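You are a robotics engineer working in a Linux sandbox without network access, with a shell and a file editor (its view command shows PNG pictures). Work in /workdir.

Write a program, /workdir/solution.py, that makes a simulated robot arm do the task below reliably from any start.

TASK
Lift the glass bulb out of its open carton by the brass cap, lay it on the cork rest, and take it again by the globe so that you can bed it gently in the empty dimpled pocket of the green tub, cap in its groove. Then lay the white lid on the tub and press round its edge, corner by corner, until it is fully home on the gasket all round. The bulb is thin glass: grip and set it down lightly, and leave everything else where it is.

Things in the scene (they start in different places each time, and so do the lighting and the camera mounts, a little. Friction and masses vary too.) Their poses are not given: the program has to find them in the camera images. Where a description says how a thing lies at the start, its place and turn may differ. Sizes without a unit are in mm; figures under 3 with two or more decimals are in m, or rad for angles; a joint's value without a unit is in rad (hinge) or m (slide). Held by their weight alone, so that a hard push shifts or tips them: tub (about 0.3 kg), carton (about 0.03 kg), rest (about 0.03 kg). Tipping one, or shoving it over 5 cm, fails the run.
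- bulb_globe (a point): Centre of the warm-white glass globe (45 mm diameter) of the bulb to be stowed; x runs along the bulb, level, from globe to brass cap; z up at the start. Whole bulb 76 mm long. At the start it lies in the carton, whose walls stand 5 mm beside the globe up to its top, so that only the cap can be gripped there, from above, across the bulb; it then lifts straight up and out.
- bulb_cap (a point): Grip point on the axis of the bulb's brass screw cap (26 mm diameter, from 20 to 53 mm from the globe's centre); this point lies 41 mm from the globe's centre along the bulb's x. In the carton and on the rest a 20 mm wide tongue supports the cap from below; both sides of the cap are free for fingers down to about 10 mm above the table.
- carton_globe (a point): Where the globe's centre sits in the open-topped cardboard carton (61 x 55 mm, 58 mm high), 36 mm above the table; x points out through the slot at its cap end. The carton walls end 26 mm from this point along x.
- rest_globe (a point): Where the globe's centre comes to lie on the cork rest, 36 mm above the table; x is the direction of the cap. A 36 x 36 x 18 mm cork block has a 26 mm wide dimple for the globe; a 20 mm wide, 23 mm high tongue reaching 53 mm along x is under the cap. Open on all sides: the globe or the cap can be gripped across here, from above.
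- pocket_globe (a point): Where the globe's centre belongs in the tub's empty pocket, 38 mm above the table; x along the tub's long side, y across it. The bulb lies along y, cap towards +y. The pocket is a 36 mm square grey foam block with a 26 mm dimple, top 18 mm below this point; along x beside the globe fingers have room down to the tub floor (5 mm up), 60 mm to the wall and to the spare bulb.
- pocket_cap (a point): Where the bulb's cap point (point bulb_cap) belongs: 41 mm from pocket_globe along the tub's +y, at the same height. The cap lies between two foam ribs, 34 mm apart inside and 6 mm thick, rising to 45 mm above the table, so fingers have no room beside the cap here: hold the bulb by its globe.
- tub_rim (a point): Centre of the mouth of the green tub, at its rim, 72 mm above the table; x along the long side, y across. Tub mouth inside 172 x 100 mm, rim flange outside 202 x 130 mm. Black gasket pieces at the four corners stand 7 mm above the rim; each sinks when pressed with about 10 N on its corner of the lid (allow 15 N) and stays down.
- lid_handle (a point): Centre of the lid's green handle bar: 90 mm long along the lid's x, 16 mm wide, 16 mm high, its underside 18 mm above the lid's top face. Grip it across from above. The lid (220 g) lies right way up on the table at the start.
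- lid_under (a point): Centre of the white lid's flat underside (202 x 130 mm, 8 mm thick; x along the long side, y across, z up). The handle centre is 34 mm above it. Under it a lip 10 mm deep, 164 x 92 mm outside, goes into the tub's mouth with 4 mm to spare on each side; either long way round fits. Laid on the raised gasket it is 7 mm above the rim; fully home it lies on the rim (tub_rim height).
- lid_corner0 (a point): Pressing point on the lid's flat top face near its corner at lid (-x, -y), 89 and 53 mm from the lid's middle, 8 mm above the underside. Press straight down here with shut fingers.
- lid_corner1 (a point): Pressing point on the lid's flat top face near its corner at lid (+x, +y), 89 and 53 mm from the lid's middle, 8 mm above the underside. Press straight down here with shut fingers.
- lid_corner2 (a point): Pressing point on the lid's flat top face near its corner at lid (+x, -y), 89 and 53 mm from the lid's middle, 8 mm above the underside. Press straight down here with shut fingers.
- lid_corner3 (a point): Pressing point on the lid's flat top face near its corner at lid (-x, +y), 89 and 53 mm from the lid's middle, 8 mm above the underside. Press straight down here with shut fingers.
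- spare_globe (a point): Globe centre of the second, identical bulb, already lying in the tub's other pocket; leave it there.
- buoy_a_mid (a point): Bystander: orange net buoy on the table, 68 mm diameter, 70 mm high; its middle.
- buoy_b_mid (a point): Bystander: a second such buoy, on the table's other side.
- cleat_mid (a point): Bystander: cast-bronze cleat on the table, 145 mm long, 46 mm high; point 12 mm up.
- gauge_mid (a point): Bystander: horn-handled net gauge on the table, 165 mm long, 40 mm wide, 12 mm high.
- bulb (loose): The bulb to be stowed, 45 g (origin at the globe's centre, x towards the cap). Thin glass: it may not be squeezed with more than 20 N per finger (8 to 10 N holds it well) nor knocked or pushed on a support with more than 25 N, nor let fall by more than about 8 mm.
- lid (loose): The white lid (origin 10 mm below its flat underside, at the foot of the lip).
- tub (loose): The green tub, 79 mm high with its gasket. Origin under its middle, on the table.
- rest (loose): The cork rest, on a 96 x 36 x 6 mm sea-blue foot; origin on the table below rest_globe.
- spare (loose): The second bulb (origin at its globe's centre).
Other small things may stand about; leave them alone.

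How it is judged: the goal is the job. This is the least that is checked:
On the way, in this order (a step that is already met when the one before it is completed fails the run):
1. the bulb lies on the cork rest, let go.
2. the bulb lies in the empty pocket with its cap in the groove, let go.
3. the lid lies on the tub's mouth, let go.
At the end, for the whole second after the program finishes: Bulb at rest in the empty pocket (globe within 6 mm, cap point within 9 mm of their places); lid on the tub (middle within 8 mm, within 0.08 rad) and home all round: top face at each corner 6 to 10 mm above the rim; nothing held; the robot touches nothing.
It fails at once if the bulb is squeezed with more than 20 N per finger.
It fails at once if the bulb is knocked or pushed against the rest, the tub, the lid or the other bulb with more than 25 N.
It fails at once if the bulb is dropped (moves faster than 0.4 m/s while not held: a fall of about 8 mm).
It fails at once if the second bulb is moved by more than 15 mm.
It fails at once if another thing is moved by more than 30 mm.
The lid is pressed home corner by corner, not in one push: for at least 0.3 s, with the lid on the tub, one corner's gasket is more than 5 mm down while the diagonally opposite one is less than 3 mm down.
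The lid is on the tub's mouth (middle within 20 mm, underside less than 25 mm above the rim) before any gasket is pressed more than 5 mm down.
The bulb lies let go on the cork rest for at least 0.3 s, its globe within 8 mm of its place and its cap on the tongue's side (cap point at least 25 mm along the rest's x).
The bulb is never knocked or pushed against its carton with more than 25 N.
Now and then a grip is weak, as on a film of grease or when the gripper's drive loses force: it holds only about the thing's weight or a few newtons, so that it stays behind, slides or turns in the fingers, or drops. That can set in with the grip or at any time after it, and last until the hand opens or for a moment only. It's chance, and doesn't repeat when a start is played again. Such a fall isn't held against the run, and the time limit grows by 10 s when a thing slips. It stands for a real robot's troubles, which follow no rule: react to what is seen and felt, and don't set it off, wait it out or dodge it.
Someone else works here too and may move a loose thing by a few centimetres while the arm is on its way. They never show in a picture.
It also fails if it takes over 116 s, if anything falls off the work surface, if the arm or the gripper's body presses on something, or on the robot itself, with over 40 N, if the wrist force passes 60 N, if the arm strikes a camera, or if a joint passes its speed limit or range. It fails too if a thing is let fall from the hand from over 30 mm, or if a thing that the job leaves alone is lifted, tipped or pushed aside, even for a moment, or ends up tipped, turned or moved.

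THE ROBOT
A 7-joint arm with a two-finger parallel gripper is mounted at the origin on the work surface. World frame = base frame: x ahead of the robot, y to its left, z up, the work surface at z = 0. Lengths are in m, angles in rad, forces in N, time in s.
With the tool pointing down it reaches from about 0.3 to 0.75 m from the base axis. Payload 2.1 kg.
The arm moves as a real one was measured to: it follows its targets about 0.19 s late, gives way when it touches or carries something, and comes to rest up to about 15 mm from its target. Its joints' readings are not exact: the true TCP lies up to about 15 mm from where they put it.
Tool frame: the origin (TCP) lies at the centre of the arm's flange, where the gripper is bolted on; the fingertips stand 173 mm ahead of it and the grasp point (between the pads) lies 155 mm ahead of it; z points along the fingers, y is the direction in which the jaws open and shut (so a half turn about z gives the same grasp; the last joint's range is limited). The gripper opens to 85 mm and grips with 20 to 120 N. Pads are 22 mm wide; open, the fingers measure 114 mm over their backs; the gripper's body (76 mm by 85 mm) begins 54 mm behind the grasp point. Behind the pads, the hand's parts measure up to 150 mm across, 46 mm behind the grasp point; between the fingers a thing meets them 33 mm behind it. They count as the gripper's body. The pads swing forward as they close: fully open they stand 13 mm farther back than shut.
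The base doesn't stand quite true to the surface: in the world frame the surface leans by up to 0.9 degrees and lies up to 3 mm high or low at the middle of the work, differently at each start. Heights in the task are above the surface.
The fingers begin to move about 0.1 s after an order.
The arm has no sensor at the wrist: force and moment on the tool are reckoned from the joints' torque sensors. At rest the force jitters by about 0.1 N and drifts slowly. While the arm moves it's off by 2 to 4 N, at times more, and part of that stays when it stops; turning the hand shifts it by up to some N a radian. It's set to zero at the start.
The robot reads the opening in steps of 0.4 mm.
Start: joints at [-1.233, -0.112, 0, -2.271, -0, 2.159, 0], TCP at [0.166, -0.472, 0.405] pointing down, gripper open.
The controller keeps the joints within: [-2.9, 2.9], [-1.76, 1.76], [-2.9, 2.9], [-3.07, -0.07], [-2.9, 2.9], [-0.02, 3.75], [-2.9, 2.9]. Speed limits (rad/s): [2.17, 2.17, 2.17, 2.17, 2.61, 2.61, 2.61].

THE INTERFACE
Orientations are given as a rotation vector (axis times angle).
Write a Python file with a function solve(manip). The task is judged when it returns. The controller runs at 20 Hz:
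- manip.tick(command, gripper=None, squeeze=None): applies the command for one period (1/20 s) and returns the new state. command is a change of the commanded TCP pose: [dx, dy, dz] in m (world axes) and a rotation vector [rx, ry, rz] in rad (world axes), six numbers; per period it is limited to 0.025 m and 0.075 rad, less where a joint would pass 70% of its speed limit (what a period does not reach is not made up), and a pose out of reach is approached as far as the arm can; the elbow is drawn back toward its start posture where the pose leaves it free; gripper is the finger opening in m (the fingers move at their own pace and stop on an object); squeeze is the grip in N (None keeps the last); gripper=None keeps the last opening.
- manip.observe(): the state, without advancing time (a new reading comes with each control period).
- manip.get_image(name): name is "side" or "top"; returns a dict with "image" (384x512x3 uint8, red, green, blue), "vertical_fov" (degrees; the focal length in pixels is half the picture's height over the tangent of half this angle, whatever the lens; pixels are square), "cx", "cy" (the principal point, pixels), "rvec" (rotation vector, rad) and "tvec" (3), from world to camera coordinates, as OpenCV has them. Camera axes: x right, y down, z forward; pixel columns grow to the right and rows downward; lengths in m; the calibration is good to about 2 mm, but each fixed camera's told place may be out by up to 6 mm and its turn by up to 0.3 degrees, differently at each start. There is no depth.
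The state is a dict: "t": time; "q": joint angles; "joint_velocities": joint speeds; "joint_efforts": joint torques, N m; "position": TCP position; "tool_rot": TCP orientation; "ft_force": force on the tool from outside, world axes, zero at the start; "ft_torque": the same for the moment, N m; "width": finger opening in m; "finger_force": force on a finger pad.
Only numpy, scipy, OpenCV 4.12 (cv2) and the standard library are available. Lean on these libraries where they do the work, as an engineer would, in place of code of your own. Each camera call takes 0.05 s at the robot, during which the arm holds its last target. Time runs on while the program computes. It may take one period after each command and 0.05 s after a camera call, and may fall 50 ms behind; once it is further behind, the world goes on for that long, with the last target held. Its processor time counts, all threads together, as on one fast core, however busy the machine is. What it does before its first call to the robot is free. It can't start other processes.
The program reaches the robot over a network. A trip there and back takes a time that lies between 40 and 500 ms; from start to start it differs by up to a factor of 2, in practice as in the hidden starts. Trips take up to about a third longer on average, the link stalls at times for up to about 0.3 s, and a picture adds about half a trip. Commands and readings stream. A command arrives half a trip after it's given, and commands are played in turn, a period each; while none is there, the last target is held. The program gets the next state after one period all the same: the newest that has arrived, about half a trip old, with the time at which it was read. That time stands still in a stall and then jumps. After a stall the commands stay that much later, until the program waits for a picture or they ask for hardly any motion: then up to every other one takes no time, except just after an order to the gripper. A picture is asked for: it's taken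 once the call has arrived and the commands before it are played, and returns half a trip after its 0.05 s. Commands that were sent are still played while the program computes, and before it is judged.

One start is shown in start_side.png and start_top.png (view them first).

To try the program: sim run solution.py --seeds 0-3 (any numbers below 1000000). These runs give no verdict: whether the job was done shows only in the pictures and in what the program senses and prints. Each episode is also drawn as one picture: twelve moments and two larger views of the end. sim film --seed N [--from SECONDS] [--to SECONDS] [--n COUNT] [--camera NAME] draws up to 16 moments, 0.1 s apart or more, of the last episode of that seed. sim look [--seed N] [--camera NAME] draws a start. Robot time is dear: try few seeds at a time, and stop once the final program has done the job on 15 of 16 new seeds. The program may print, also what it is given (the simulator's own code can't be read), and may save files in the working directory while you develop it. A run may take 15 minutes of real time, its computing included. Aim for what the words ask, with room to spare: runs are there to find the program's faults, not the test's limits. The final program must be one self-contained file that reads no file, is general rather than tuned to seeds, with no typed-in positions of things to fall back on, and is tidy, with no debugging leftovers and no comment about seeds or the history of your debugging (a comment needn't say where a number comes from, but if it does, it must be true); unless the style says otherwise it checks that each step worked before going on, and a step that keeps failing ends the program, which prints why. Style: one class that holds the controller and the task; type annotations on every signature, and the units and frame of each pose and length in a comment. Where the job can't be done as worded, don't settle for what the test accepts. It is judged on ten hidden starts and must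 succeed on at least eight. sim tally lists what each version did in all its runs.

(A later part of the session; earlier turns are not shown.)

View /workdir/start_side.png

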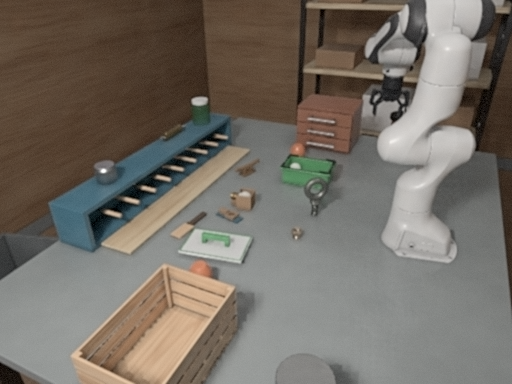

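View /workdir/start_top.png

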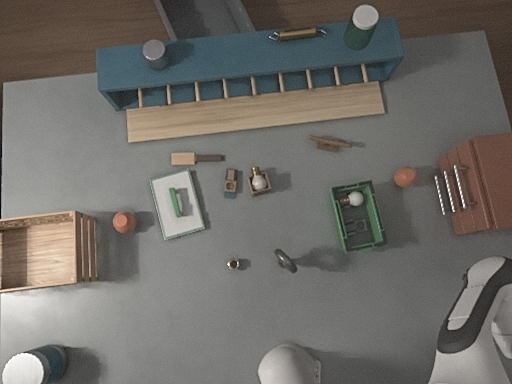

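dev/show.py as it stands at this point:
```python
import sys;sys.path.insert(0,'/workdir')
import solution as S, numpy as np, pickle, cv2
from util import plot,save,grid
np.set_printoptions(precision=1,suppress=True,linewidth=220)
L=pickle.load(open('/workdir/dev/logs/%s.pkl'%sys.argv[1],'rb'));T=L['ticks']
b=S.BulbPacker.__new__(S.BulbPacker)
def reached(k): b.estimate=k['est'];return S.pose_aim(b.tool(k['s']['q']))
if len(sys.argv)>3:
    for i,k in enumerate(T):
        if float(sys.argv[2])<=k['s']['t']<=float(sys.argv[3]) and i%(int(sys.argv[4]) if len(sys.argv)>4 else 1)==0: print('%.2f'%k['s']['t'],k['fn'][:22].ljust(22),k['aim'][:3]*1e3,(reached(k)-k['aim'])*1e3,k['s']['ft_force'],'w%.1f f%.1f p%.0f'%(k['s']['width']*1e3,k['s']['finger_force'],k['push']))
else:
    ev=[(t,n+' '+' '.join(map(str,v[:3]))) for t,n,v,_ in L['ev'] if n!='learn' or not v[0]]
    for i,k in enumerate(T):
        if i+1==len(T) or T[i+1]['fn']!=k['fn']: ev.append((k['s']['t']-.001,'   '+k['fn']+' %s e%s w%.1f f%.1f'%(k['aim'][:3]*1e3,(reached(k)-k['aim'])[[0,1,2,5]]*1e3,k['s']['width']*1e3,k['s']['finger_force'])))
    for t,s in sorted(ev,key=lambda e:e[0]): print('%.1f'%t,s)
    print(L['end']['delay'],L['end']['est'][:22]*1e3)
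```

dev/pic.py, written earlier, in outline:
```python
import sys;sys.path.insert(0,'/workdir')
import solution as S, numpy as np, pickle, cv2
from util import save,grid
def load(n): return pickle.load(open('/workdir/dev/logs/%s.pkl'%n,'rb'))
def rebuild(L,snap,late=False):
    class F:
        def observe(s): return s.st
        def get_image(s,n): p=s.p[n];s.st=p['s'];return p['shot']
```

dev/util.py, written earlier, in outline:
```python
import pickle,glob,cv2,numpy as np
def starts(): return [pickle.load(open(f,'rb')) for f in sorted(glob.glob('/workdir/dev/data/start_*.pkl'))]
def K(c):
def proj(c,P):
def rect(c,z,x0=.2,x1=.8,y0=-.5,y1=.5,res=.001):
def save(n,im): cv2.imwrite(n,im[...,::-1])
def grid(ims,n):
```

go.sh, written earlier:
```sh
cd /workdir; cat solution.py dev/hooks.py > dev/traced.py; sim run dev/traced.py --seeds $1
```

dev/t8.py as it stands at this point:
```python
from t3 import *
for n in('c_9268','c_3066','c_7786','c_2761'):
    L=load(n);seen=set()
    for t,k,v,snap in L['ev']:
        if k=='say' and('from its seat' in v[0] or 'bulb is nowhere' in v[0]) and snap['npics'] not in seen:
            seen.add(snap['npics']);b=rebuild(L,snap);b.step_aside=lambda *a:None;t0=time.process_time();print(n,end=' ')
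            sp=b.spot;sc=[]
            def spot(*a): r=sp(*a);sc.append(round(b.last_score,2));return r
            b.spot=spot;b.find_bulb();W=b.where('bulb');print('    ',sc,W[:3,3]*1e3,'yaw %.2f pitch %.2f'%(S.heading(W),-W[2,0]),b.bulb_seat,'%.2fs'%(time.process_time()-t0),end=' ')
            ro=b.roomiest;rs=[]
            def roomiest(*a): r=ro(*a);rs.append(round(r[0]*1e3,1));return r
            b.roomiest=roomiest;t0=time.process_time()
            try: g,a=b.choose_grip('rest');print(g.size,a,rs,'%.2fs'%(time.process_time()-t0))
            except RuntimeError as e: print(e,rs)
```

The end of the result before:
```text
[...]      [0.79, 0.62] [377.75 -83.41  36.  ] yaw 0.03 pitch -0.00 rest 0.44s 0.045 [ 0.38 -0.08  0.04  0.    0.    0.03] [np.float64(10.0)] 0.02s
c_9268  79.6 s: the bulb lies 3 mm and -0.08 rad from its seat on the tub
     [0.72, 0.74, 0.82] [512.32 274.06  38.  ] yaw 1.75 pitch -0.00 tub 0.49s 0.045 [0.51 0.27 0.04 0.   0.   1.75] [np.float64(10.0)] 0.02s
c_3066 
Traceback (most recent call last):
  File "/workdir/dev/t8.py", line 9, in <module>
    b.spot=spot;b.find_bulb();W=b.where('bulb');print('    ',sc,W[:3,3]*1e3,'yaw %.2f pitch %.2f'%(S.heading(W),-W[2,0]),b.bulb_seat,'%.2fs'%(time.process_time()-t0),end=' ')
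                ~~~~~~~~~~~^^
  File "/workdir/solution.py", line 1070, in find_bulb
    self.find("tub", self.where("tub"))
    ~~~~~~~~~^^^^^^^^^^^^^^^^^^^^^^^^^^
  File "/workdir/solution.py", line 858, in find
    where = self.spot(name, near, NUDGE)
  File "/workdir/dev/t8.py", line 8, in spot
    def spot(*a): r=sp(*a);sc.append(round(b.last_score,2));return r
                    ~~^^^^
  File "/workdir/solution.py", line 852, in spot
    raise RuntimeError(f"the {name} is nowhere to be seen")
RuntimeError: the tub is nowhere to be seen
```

```bash
cd /workdir/dev; sed -i "s/b.find_bulb();/b.find_bulb(b.where('bulb') if v[0][-6:] in('e rest','he tub') else None);/" t8.py; OMP_NUM_THREADS=1 python t8.py | tail -18
```

```text
c_3066  29.1 s: the bulb lies 1 mm and +0.05 rad from its seat on the rest
     [1.01] [527.36 117.31  36.  ] yaw -0.25 pitch -0.00 rest 0.17s 0.045 [ 0.53  0.12  0.04  0.    0.   -0.25] [np.float64(10.0)] 0.02s
c_3066  42.1 s: the bulb lies 84 mm and -2.19 rad from its seat on the carton
     [0.79, 0.58, 0.6, 0.76] [465.21 174.55  22.81] yaw -2.29 pitch 0.20 None 1.04s 0.045 [ 0.47  0.17  0.02  0.24  0.   -2.04] [np.float64(6.3), np.float64(3.6)] 0.12s
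c_3066  44.2 s: the bulb lies 84 mm and -2.18 rad from its seat on the carton
     [0.79, 0.59, 0.61, 0.77] [465.01 174.53  22.77] yaw -2.28 pitch 0.20 None 1.32s 0.045 [ 0.47  0.17  0.02  0.24  0.   -2.03] [np.float64(6.3), np.float64(3.3)] 0.14s
c_3066  46.4 s: the bulb lies 84 mm and -2.19 rad from its seat on the carton
     [0.79, 0.59, 0.61, 0.77] [464.73 174.69  22.75] yaw -2.26 pitch 0.20 None 1.20s 0.045 [ 0.46  0.17  0.02  0.12  0.   -2.01] [np.float64(6.6), np.float64(3.3)] 0.13s
c_7786  17.1 s: the bulb lies 131 mm and -0.64 rad from its seat on the carton
     [0.81, 0.46, 0.47, 0.8] [733.96  51.25  22.63] yaw -0.39 pitch 0.08 None 1.16s 0.045 [ 0.73  0.05  0.02  0.    0.   -0.39] [np.float64(10.0), np.float64(10.0)] 0.04s
c_7786  37.6 s: the bulb lies 1 mm and +0.10 rad from its seat on the rest
     [0.53] [470.    32.92  36.  ] yaw 0.03 pitch -0.00 rest 0.19s 0.045 [0.47 0.03 0.04 0.   0.   0.03] [np.float64(10.0)] 0.02s
c_7786  56.2 s: the bulb lies 2 mm and +0.00 rad from its seat on the tub
     [0.91] [ 499.79 -252.2    38.  ] yaw 1.39 pitch -0.00 tub 0.17s 0.045 [ 0.5  -0.25  0.04  0.    0.    1.39] [np.float64(10.0)] 0.02s
c_2761  28.0 s: the bulb lies 1 mm and -0.08 rad from its seat on the rest
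     [1.04] [512.57 -12.84  36.  ] yaw -0.14 pitch -0.00 rest 0.29s 0.045 [ 0.51 -0.01  0.04  0.    0.   -0.14] [np.float64(10.0)] 0.03s
c_2761  48.5 s: the bulb lies 2 mm and +0.01 rad from its seat on the tub
     [0.87] [ 403.12 -216.92   38.  ] yaw 1.38 pitch -0.00 tub 0.29s 0.045 [ 0.4  -0.22  0.04  0.    0.    1.38] [np.float64(10.0)] 0.03s
```

```bash
cd /workdir; bash dev/go.sh 3,5,6,9 "'3066':[(1,1.0,.6,.00040),(2,1.0,.6,.00058)],'6707':[(1,.4,.4,.004),(4,.3,.4,.024)],'8550':[(2,3.6,.4,.004)],'1508':[(3,3.6,.4,.024)]"
```

```text
seed 3: ran (106.39 s, 4.55 s of it while the program computed)
  peaks (forces smoothed over 0.04 s; joint_speed as a share of its limit): {'wrist_N': 22.68, 'joint_speed': 0.56}; upsets: ['rest was moved 25 mm at 3.0 s']
  printed:
     16.2 s: on a second look the rest is 24 mm from where it was
     20.4 s: on a second look the rest is 0 mm from where it was
     22.5 s: the bulb has drooped by 1.6 rad and slid by 0 mm
     29.5 s: the hand does not get to its aim
     34.0 s: on a second look the rest is 19 mm from where it was
     38.3 s: on a second look the rest is 0 mm from where it was
     40.4 s: the bulb has drooped by 0.8 rad and slid by 0 mm
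     47.1 s: the bulb is set down -7.8 mm from the expected height
     50.4 s: the bulb lies 3 mm and +0.01 rad from its seat on the rest
     64.7 s: on a second look the tub is 73 mm from where it was
     71.0 s: the bulb is set down +0.6 mm from the expected height
     74.1 s: the bulb lies 2 mm and -0.00 rad from its seat on the tub
     89.4 s: the lid is set down +1.5 mm from the expected height
     92.6 s: the lid lies at [ 1.2 -1.2 69.5] mm and -0.002 rad in the tub's frame
    104.4 s: the lid's corners are [-1.4 -0.   1.  -1.3] mm above home
    104.9 s: done
    log 3066
seed 5: ran (105.6 s, 3.89 s of it while the program computed)
  peaks (forces smoothed over 0.04 s; joint_speed as a share of its limit): {'wrist_N': 21.36, 'joint_speed': 0.51}
  printed:
     13.2 s: the bulb slipped out of the fingers
     33.3 s: the bulb is set down +0.4 mm from the expected height
     37.1 s: the bulb lies 1 mm and +0.06 rad from its seat on the rest
     54.2 s: the bulb is set down +0.8 mm from the expected height
     57.9 s: the bulb lies 2 mm and -0.07 rad from its seat on the tub
     67.2 s: the lid slipped out of the fingers
     70.5 s: the lid lies at [  70.4 -400.7    0. ] mm and -0.368 rad in the tub's frame
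     87.5 s: the lid is set down -0.8 mm from the expected height
     91.0 s: the lid lies at [ 1.3 -0.7 67.9] mm and -0.002 rad in the tub's frame
    103.4 s: the lid's corners are [-1.  -0.8 -0.7 -1.8] mm above home
    103.9 s: done
    log 6707
seed 6: ran (82.5 s, 3.62 s of it while the program computed)
  peaks (forces smoothed over 0.04 s; joint_speed as a share of its limit): {'wrist_N': 23.64, 'joint_speed': 0.54}
  printed:
     17.8 s: the bulb is set down +0.7 mm from the expected height
     21.3 s: the bulb lies 1 mm and +0.09 rad from its seat on the rest
     34.2 s: the bulb slipped out of the fingers
     37.1 s: the bulb lies 1 mm and -0.07 rad from its seat on the tub
     53.4 s: the lid is set down +2.1 mm from the expected height
     56.6 s: the lid lies at [ 0.3  0.7 71. ] mm and +0.004 rad in the tub's frame
     68.5 s: the lid's corners are [2.9 1.3 0.5 1.4] mm above home
     79.6 s: the lid's corners are [1.7 0.3 0.  1.4] mm above home
     80.1 s: done
    log 8550
seed 9: ran (84.58 s, 3.83 s of it while the program computed)
  peaks (forces smoothed over 0.04 s; joint_speed as a share of its limit): {'wrist_N': 21.9, 'joint_speed': 0.56}; upsets: ['rest was moved 22 mm at 8.9 s']
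  printed:
     16.0 s: on a second look the rest is 22 mm from where it was
     21.3 s: the bulb is set down +1.2 mm from the expected height
     24.4 s: the bulb lies 1 mm and -0.14 rad from its seat on the rest
     39.0 s: the bulb is set down +1.4 mm from the expected height
     42.2 s: the bulb lies 2 mm and -0.11 rad from its seat on the tub
     54.7 s: the lid slipped out of the fingers
     57.3 s: what looks most like the lid does not fit its shape
     59.6 s: the lid lies at [ 0.1  4.6 63.4] mm and +0.039 rad in the tub's frame
     71.8 s: the lid's corners are [ 1.  -0.6 -0.7  0.2] mm above home
     82.6 s: the lid's corners are [-0.1 -1.5 -1.2  0.2] mm above home
     83.1 s: done
    log 1508
seed 3 drawn, picture: /workdir/pics/film_43_3.png
seed 5 drawn, picture: /workdir/pics/film_43_5.png
seed 6 drawn, picture: /workdir/pics/film_43_6.png
seed 9 drawn, picture: /workdir/pics/film_43_9.png
4 run
```

```bash
cd /workdir; for n in 3066 6707 8550 1508; do cp dev/logs/$n.pkl dev/logs/d_$n.pkl; done; sim film --seed 3 --from 22 --to 31 --n 12 --camera side; cd dev; export OMP_NUM_THREADS=1; python show.py 3066 | cut -c1-140 | awk '$1>20 && $1<66'; python show.py 1508 | cut -c1-140 | awk '$1>52 && $1<61'; python pic.py 3066 bulb,rest,tub 22 66
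```

View /tmp/a.png

```text
picture: /workdir/pics/part_0_3.png
20.4 spot rest [527. 116.   0.] -0.22 score 0.80
20.4 sight rest top 0.80 0.82 mv0.0 sh1.00
20.4 sight rest side None
20.4 say on a second look the rest is 0 mm from where it was
21.7    move<approach<lay_bulb [569.9 104.9 140. ] e[-9.5 15.2  0.3 29. ] w25.6 f7.1
21.9    wait<look<lay_bulb [569.9 104.9 140. ] e[-0.1 -4.5 -1.  -4.3] w25.6 f7.1
22.5 say the bulb has drooped by 1.6 rad and slid by 0 mm
22.5 check_held_bulb bulb side -15 95 #25
27.6    move<lay_bulb<bring_bulb [564.  106.4  58.6] e[ 3.5  2.5 18.6 -0.9] w25.6 f8.6
28.0    move<lower<lay_bulb [570.  104.9  52.5] e[ 2.6  2.8 21.3 -1.1] w25.6 f9.1
29.5    settle<lower<lay_bulb [570.  104.9  52.5] e[ 8.2  0.3 13.4 -2.3] w25.6 f9.3
29.5 say the hand does not get to its aim
30.4    move<back_off<run [570.  104.9 150. ] e[ -4.2  -0.5 -15.4   0.6] w25.6 f8.5
30.7    move<approach<lay_bulb [570.  104.9 140. ] e[-4.  -0.4 10.7  0.7] w25.6 f8.5
31.0    wait<look<approach [570.  104.9 140. ] e[-3.2 -0.3 -2.1  0.7] w25.6 f8.5
31.6 sight rest top None
31.6 sight rest side None
33.2    move<step_aside<find_again [435. 285. 140.] e[ 12.7  -8.1  -0.7 -30.3] w25.6 f8.5
33.4    wait<look<step_aside [435. 285. 140.] e[-2.9  2.1  0.9  3.1] w25.6 f8.5
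34.0 spot rest [547. 112.   0.] -0.22 score 0.81
34.0 sight rest top 0.81 0.80 mv0.9 sh1.00
34.0 sight rest side None
34.0 say on a second look the rest is 19 mm from where it was
35.4    move<approach<lay_bulb [588.7 102.1 140. ] e[-10.2  13.9   0.4  19.4] w25.6 f8.5
35.7    wait<look<approach [588.7 102.1 140. ] e[-0.2 -4.7 -1.  -5. ] w25.6 f8.5
36.2 sight rest top None
36.2 sight rest side None
37.5    move<step_aside<find_again [456.3 249.3 140. ] e[ 11.9  -5.   -1.  -23.8] w25.6 f8.5
37.7    wait<look<step_aside [456.3 249.3 140. ] e[-2.7  2.4  1.   2.2] w25.6 f8.5
38.3 spot rest [545. 110.   0.] -0.22 score 0.81
38.3 sight rest top 0.81 0.81 mv0.0 sh1.00
38.3 sight rest side None
38.3 say on a second look the rest is 0 mm from where it was
39.5    move<approach<lay_bulb [588.6 101.8 140. ] e[-10.6  11.9   1.1  23.6] w25.6 f8.5
39.8    wait<look<lay_bulb [588.6 101.8 140. ] e[-0.1 -4.5 -1.2 -5. ] w25.6 f8.5
40.4 say the bulb has drooped by 0.8 rad and slid by 0 mm
40.4 check_held_bulb bulb side 33 125 #13
43.3    move<lay_bulb<bring_bulb [582.6 102.9  58.6] e[-3.4  2.   7.9 -0.4] w25.6 f8.7
43.7    move<lower<lay_bulb [588.6 101.8  52.5] e[-6.   2.5 12.4 -2.4] w25.6 f8.6
45.2    settle<lower<lay_bulb [588.6 101.8  52.5] e[ 0.9  1.3  1.2 -3.6] w25.6 f8.0
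47.1 say the bulb is set down -7.8 mm from the expected height
47.3    lower<lay_bulb<bring_bulb [588.6 101.8  29.7] e[ 3.3 -0.9  0.8 -4.7] w25.6 f7.9
47.6    let_go<lay_bulb<bring_bulb [588.6 101.8  29.7] e[ 2.9 -1.   0.  -4.7] w35.2 f0.0
49.6    move<step_aside<find_bulb [456.3 249.3 140. ] e[ 14.6  -8.4  -3.7 -26.9] w37.0 f0.0
49.8    wait<look<step_aside [456.3 249.3 140. ] e[-2.5  0.9 -0.1  5.5] w37.0 f0.0
50.4 spot bulb [545. 110.  36.] -0.22 score 1.07
50.4 sight bulb top 0.79 0.96 mv1.0 sh1.00
50.4 say the bulb lies 3 mm and +0.01 rad from its seat on the rest
50.4 sight bulb top 0.78 0.96 mv1.0 sh1.00
51.7    move<approach<pick_bulb [543.8 107.3 140. ] e[-7.6 12.1  1.2 28.9] w59.1 f0.0
51.9    wait<look<approach [543.8 107.3 140. ] e[ 0.2 -6.2 -0.5 -3.2] w59.1 f0.0
52.5 sight bulb top None
52.5 sight bulb side 0.84 0.99 mv0.6 sh0.76
53.5    move<descend<pick_bulb [543.9 107.2  81. ] e[-1.  -0.5 26.9  4. ] w59.1 f0.0
54.9    settle<descend<pick_bulb [543.9 107.2  81. ] e[0.8 0.9 0.8 2. ] w59.1 f0.0
55.7    move<descend<pick_bulb [543.9 107.2  36. ] e[-1.4 -0.3 13.3  0.1] w59.1 f0.0
56.0    settle<descend<pick_bulb [543.9 107.2  36. ] e[-0.5 -0.3  0.1 -0.9] w59.1 f0.0
58.3    set_fingers<grip_bulb<pick_bulb [543.9 107.2  36. ] e[ 1.2  0.1  1.2 -0.9] w44.1 f9.2
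59.4    move<pick_bulb<bring_bulb [543.9 107.2 140. ] e[ 0.6  0.4 -8.8  1.3] w44.1 f9.2
61.4    move<approach<lay_bulb [523.4 238.  140. ] e[  0.   -5.3  -0.5 -77.4] w44.1 f9.2
61.6    wait<look<approach [523.4 238.  140. ] e[-1.4 -0.2 -0.5 -2.8] w44.1 f9.2
62.2 sight tub top None
62.2 sight tub side None
63.8    move<step_aside<find_again [384.  350.6 140. ] e[ 13.7  -3.8  -1.4 -26.5] w44.1 f9.2
64.1    wait<look<step_aside [384.  350.6 140. ] e[-2.2  1.3  1.   0.1] w44.1 f9.2
64.7 spot tub [532. 323.   0.] -0.67 score 0.73
64.7 sight tub top 0.73 0.83 mv0.8 sh0.96
64.7 sight tub side 0.87 0.91 mv0.2 sh0.99
64.7 say on a second look the tub is 73 mm from where it was
52.9    move<approach<lay_lid [518.6 259.8 150. ] e[  4.2 -11.5  -3.5   8.5] w15.0 f50.2
53.1    wait<look<approach [518.6 259.8 150. ] e[-3.   2.2 -2.2  3.2] w15.0 f50.2
53.6 sight tub top None
53.6 sight tub side 0.63 0.93 mv0.5 sh0.61
53.6 sight lid side 1.55 0.95 mv0.6 sh0.90
53.6 sight lid top None
54.2    move<lay_lid<close_tub [518.1 259.6 150.1] e[-0.  -2.4 -1.8 -0.1] w15.0 f50.2
54.7    move<lower<lay_lid [518.1 259.6 127.3] e[ 0.1 -1.8 19.9  0. ] w23.9 f0.0
54.7 say the lid slipped out of the fingers
55.1    let_go<back_off<run [518.1 259.6 127.3] e[-0.1 -2.3 -1.1 -0.3] w35.6 f0.0
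55.5    move<back_off<run [518.1 259.6 150. ] e[  0.8  -1.2 -16.   -2.8] w36.0 f0.0
56.5    move<step_aside<find_lid [384.  350.6 150. ] e[ 11.8  -0.4  -1.2 -20.5] w36.0 f0.0
56.7    wait<look<step_aside [384.  350.6 150. ] e[-1.6  2.   1.3  0.4] w36.0 f0.0
57.3 spot lid [528. 269.   0.] 0.22 score 0.71
57.3 spot lid [516. 257.  69.] 0.22 score 0.72
57.3 sight lid side 0.71 0.67 mv2.5 sh0.81
57.3 sight lid top 0.65 0.83 mv1.5 sh1.00
57.3 learn False
57.3 sight lid side 0.73 0.73 mv0.2 sh0.86
57.3 sight lid top 0.58 0.81 mv2.3 sh1.00
57.3 learn False
57.3 say what looks most like the lid does not fit its shape
58.2    let_go<back_off<run [384.1 350.5 149.9] e[ 1.4 -2.3  0.5 -3.5] w47.7 f0.0
58.5    move<back_off<run [384.1 350.5 150. ] e[ 1.2 -2.2  0.3 -3.8] w48.1 f0.0
58.8    move<step_aside<find_lid [384.  350.6 150. ] e[ 0.6 -1.6  0.2 -3.4] w48.1 f0.0
59.1    wait<look<step_aside [384.  350.6 150. ] e[ 0.1 -1.1  0.1 -3.1] w48.1 f0.0
59.6 spot lid [528. 269.   0.] 0.22 score 0.71
59.6 spot lid [517. 255.  69.] 0.22 score 0.72
59.6 sight lid side 0.72 0.63 mv3.3 sh0.80
59.6 sight lid top 0.69 0.84 mv1.1 sh1.00
59.6 learn False
59.6 sight lid side 0.73 0.70 mv0.9 sh0.85
59.6 sight lid top 0.56 0.84 mv1.7 sh1.00
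59.6 say the lid lies at [ 0.1  4.6 63.4] mm and +0.039 rad in the tub's frame
60.3    move<press_lid<close_tub [384.  350.5 150. ] e[ 0.3 -0.5  0.1 -3. ] w39.5 f0.0
```

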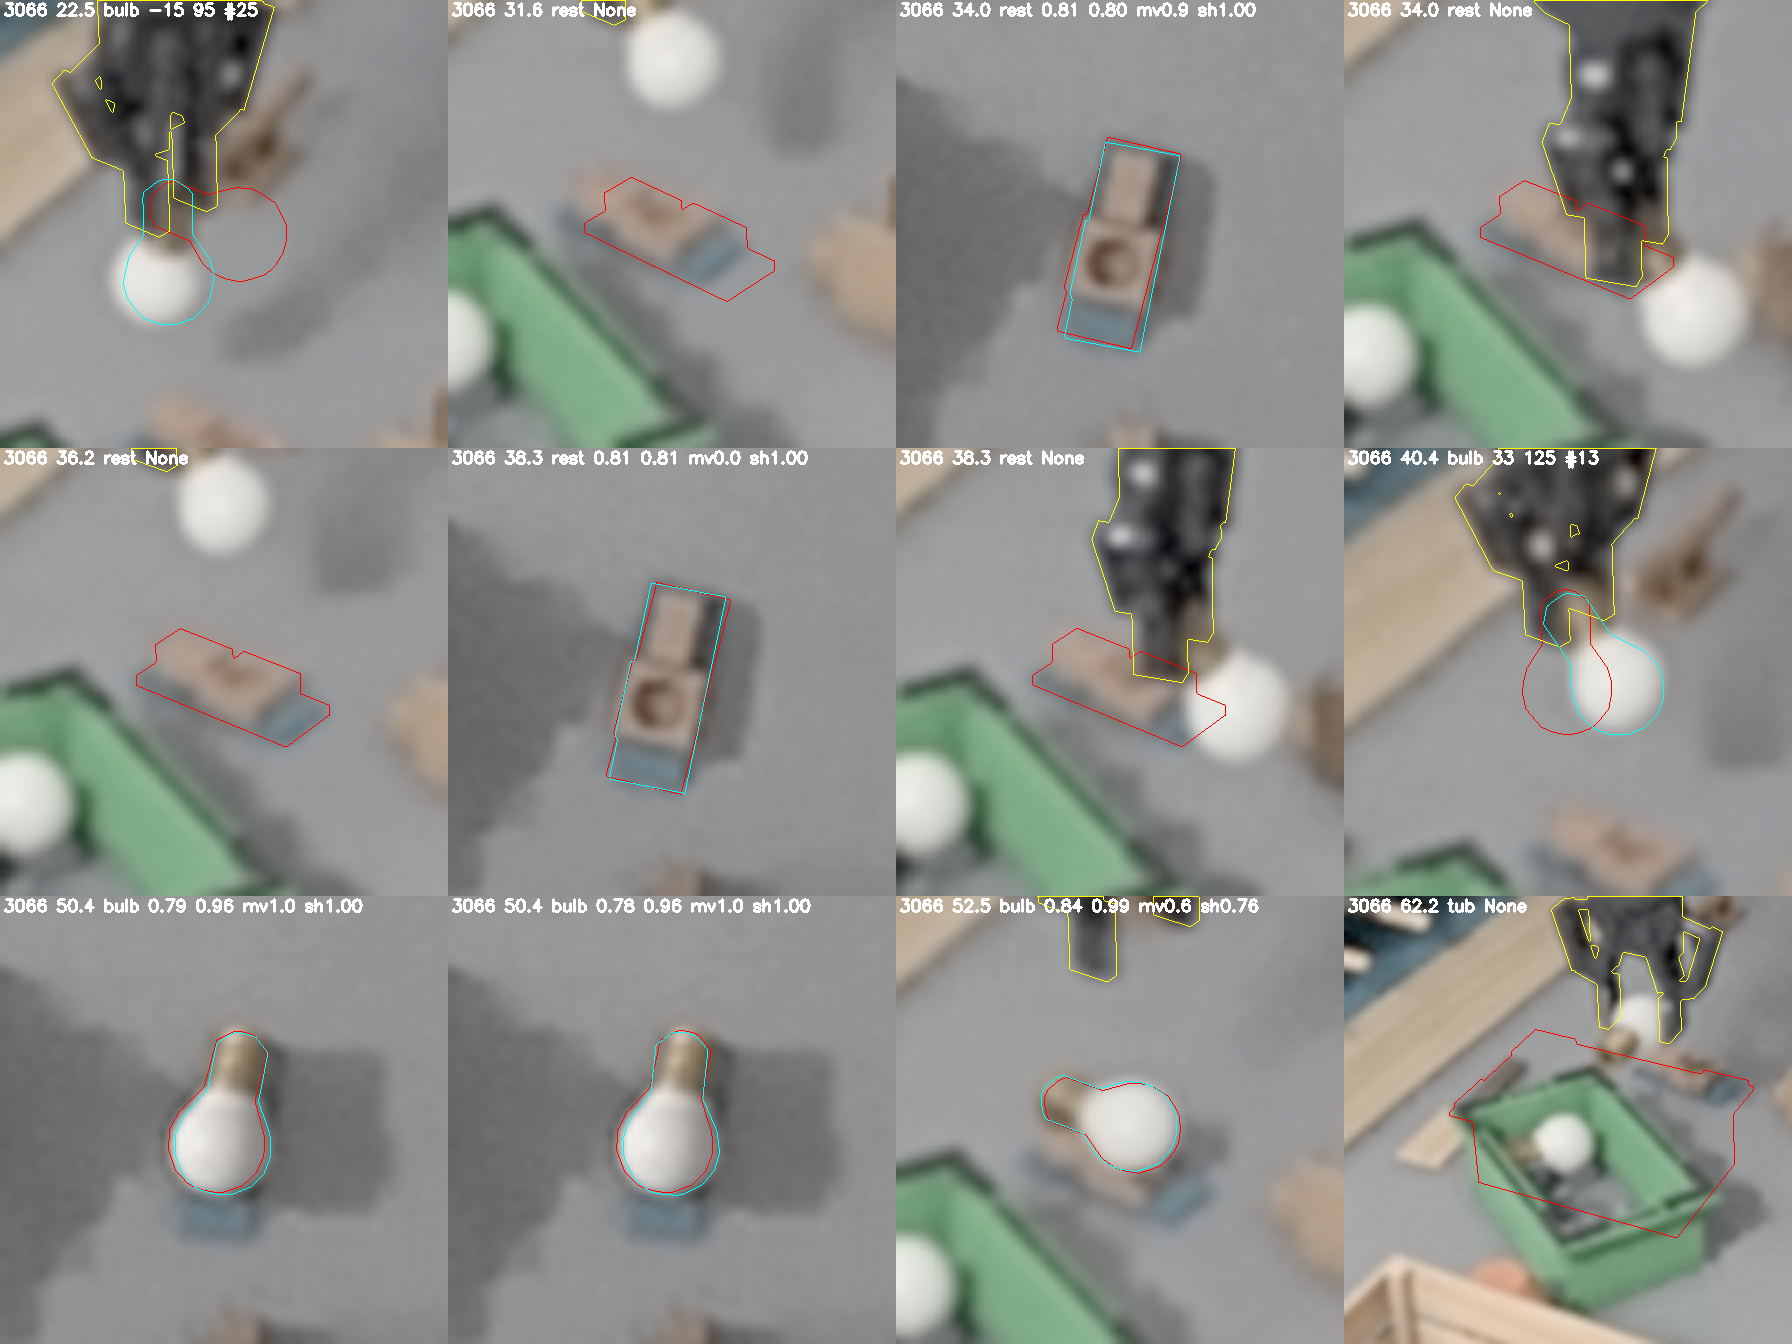

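```bash
cd /workdir/dev; export OMP_NUM_THREADS=1; python - <<'EOF'
import pic,cv2
from util import save,grid
tiles=[]
for n,t0,t1 in(('d_1508',57,58),('c_2761',62,63),('d_6707',70,71)):
    L=pic.load(n)
    for t,k,v,snap in L['ev']:
        if k=='sight' and v[0]=='lid' and t0<t<t1:
            im=pic.tile(pic.rebuild(L,snap),v[0],v[1],v[3] if v[2] else None);cv2.putText(im,'%s %s'%(n,v[2]),(3,15),0,.55,(255,255,255),2);tiles.append(im)
save('/tmp/a.png',grid(tiles,4))
EOF
```

View /tmp/a.png

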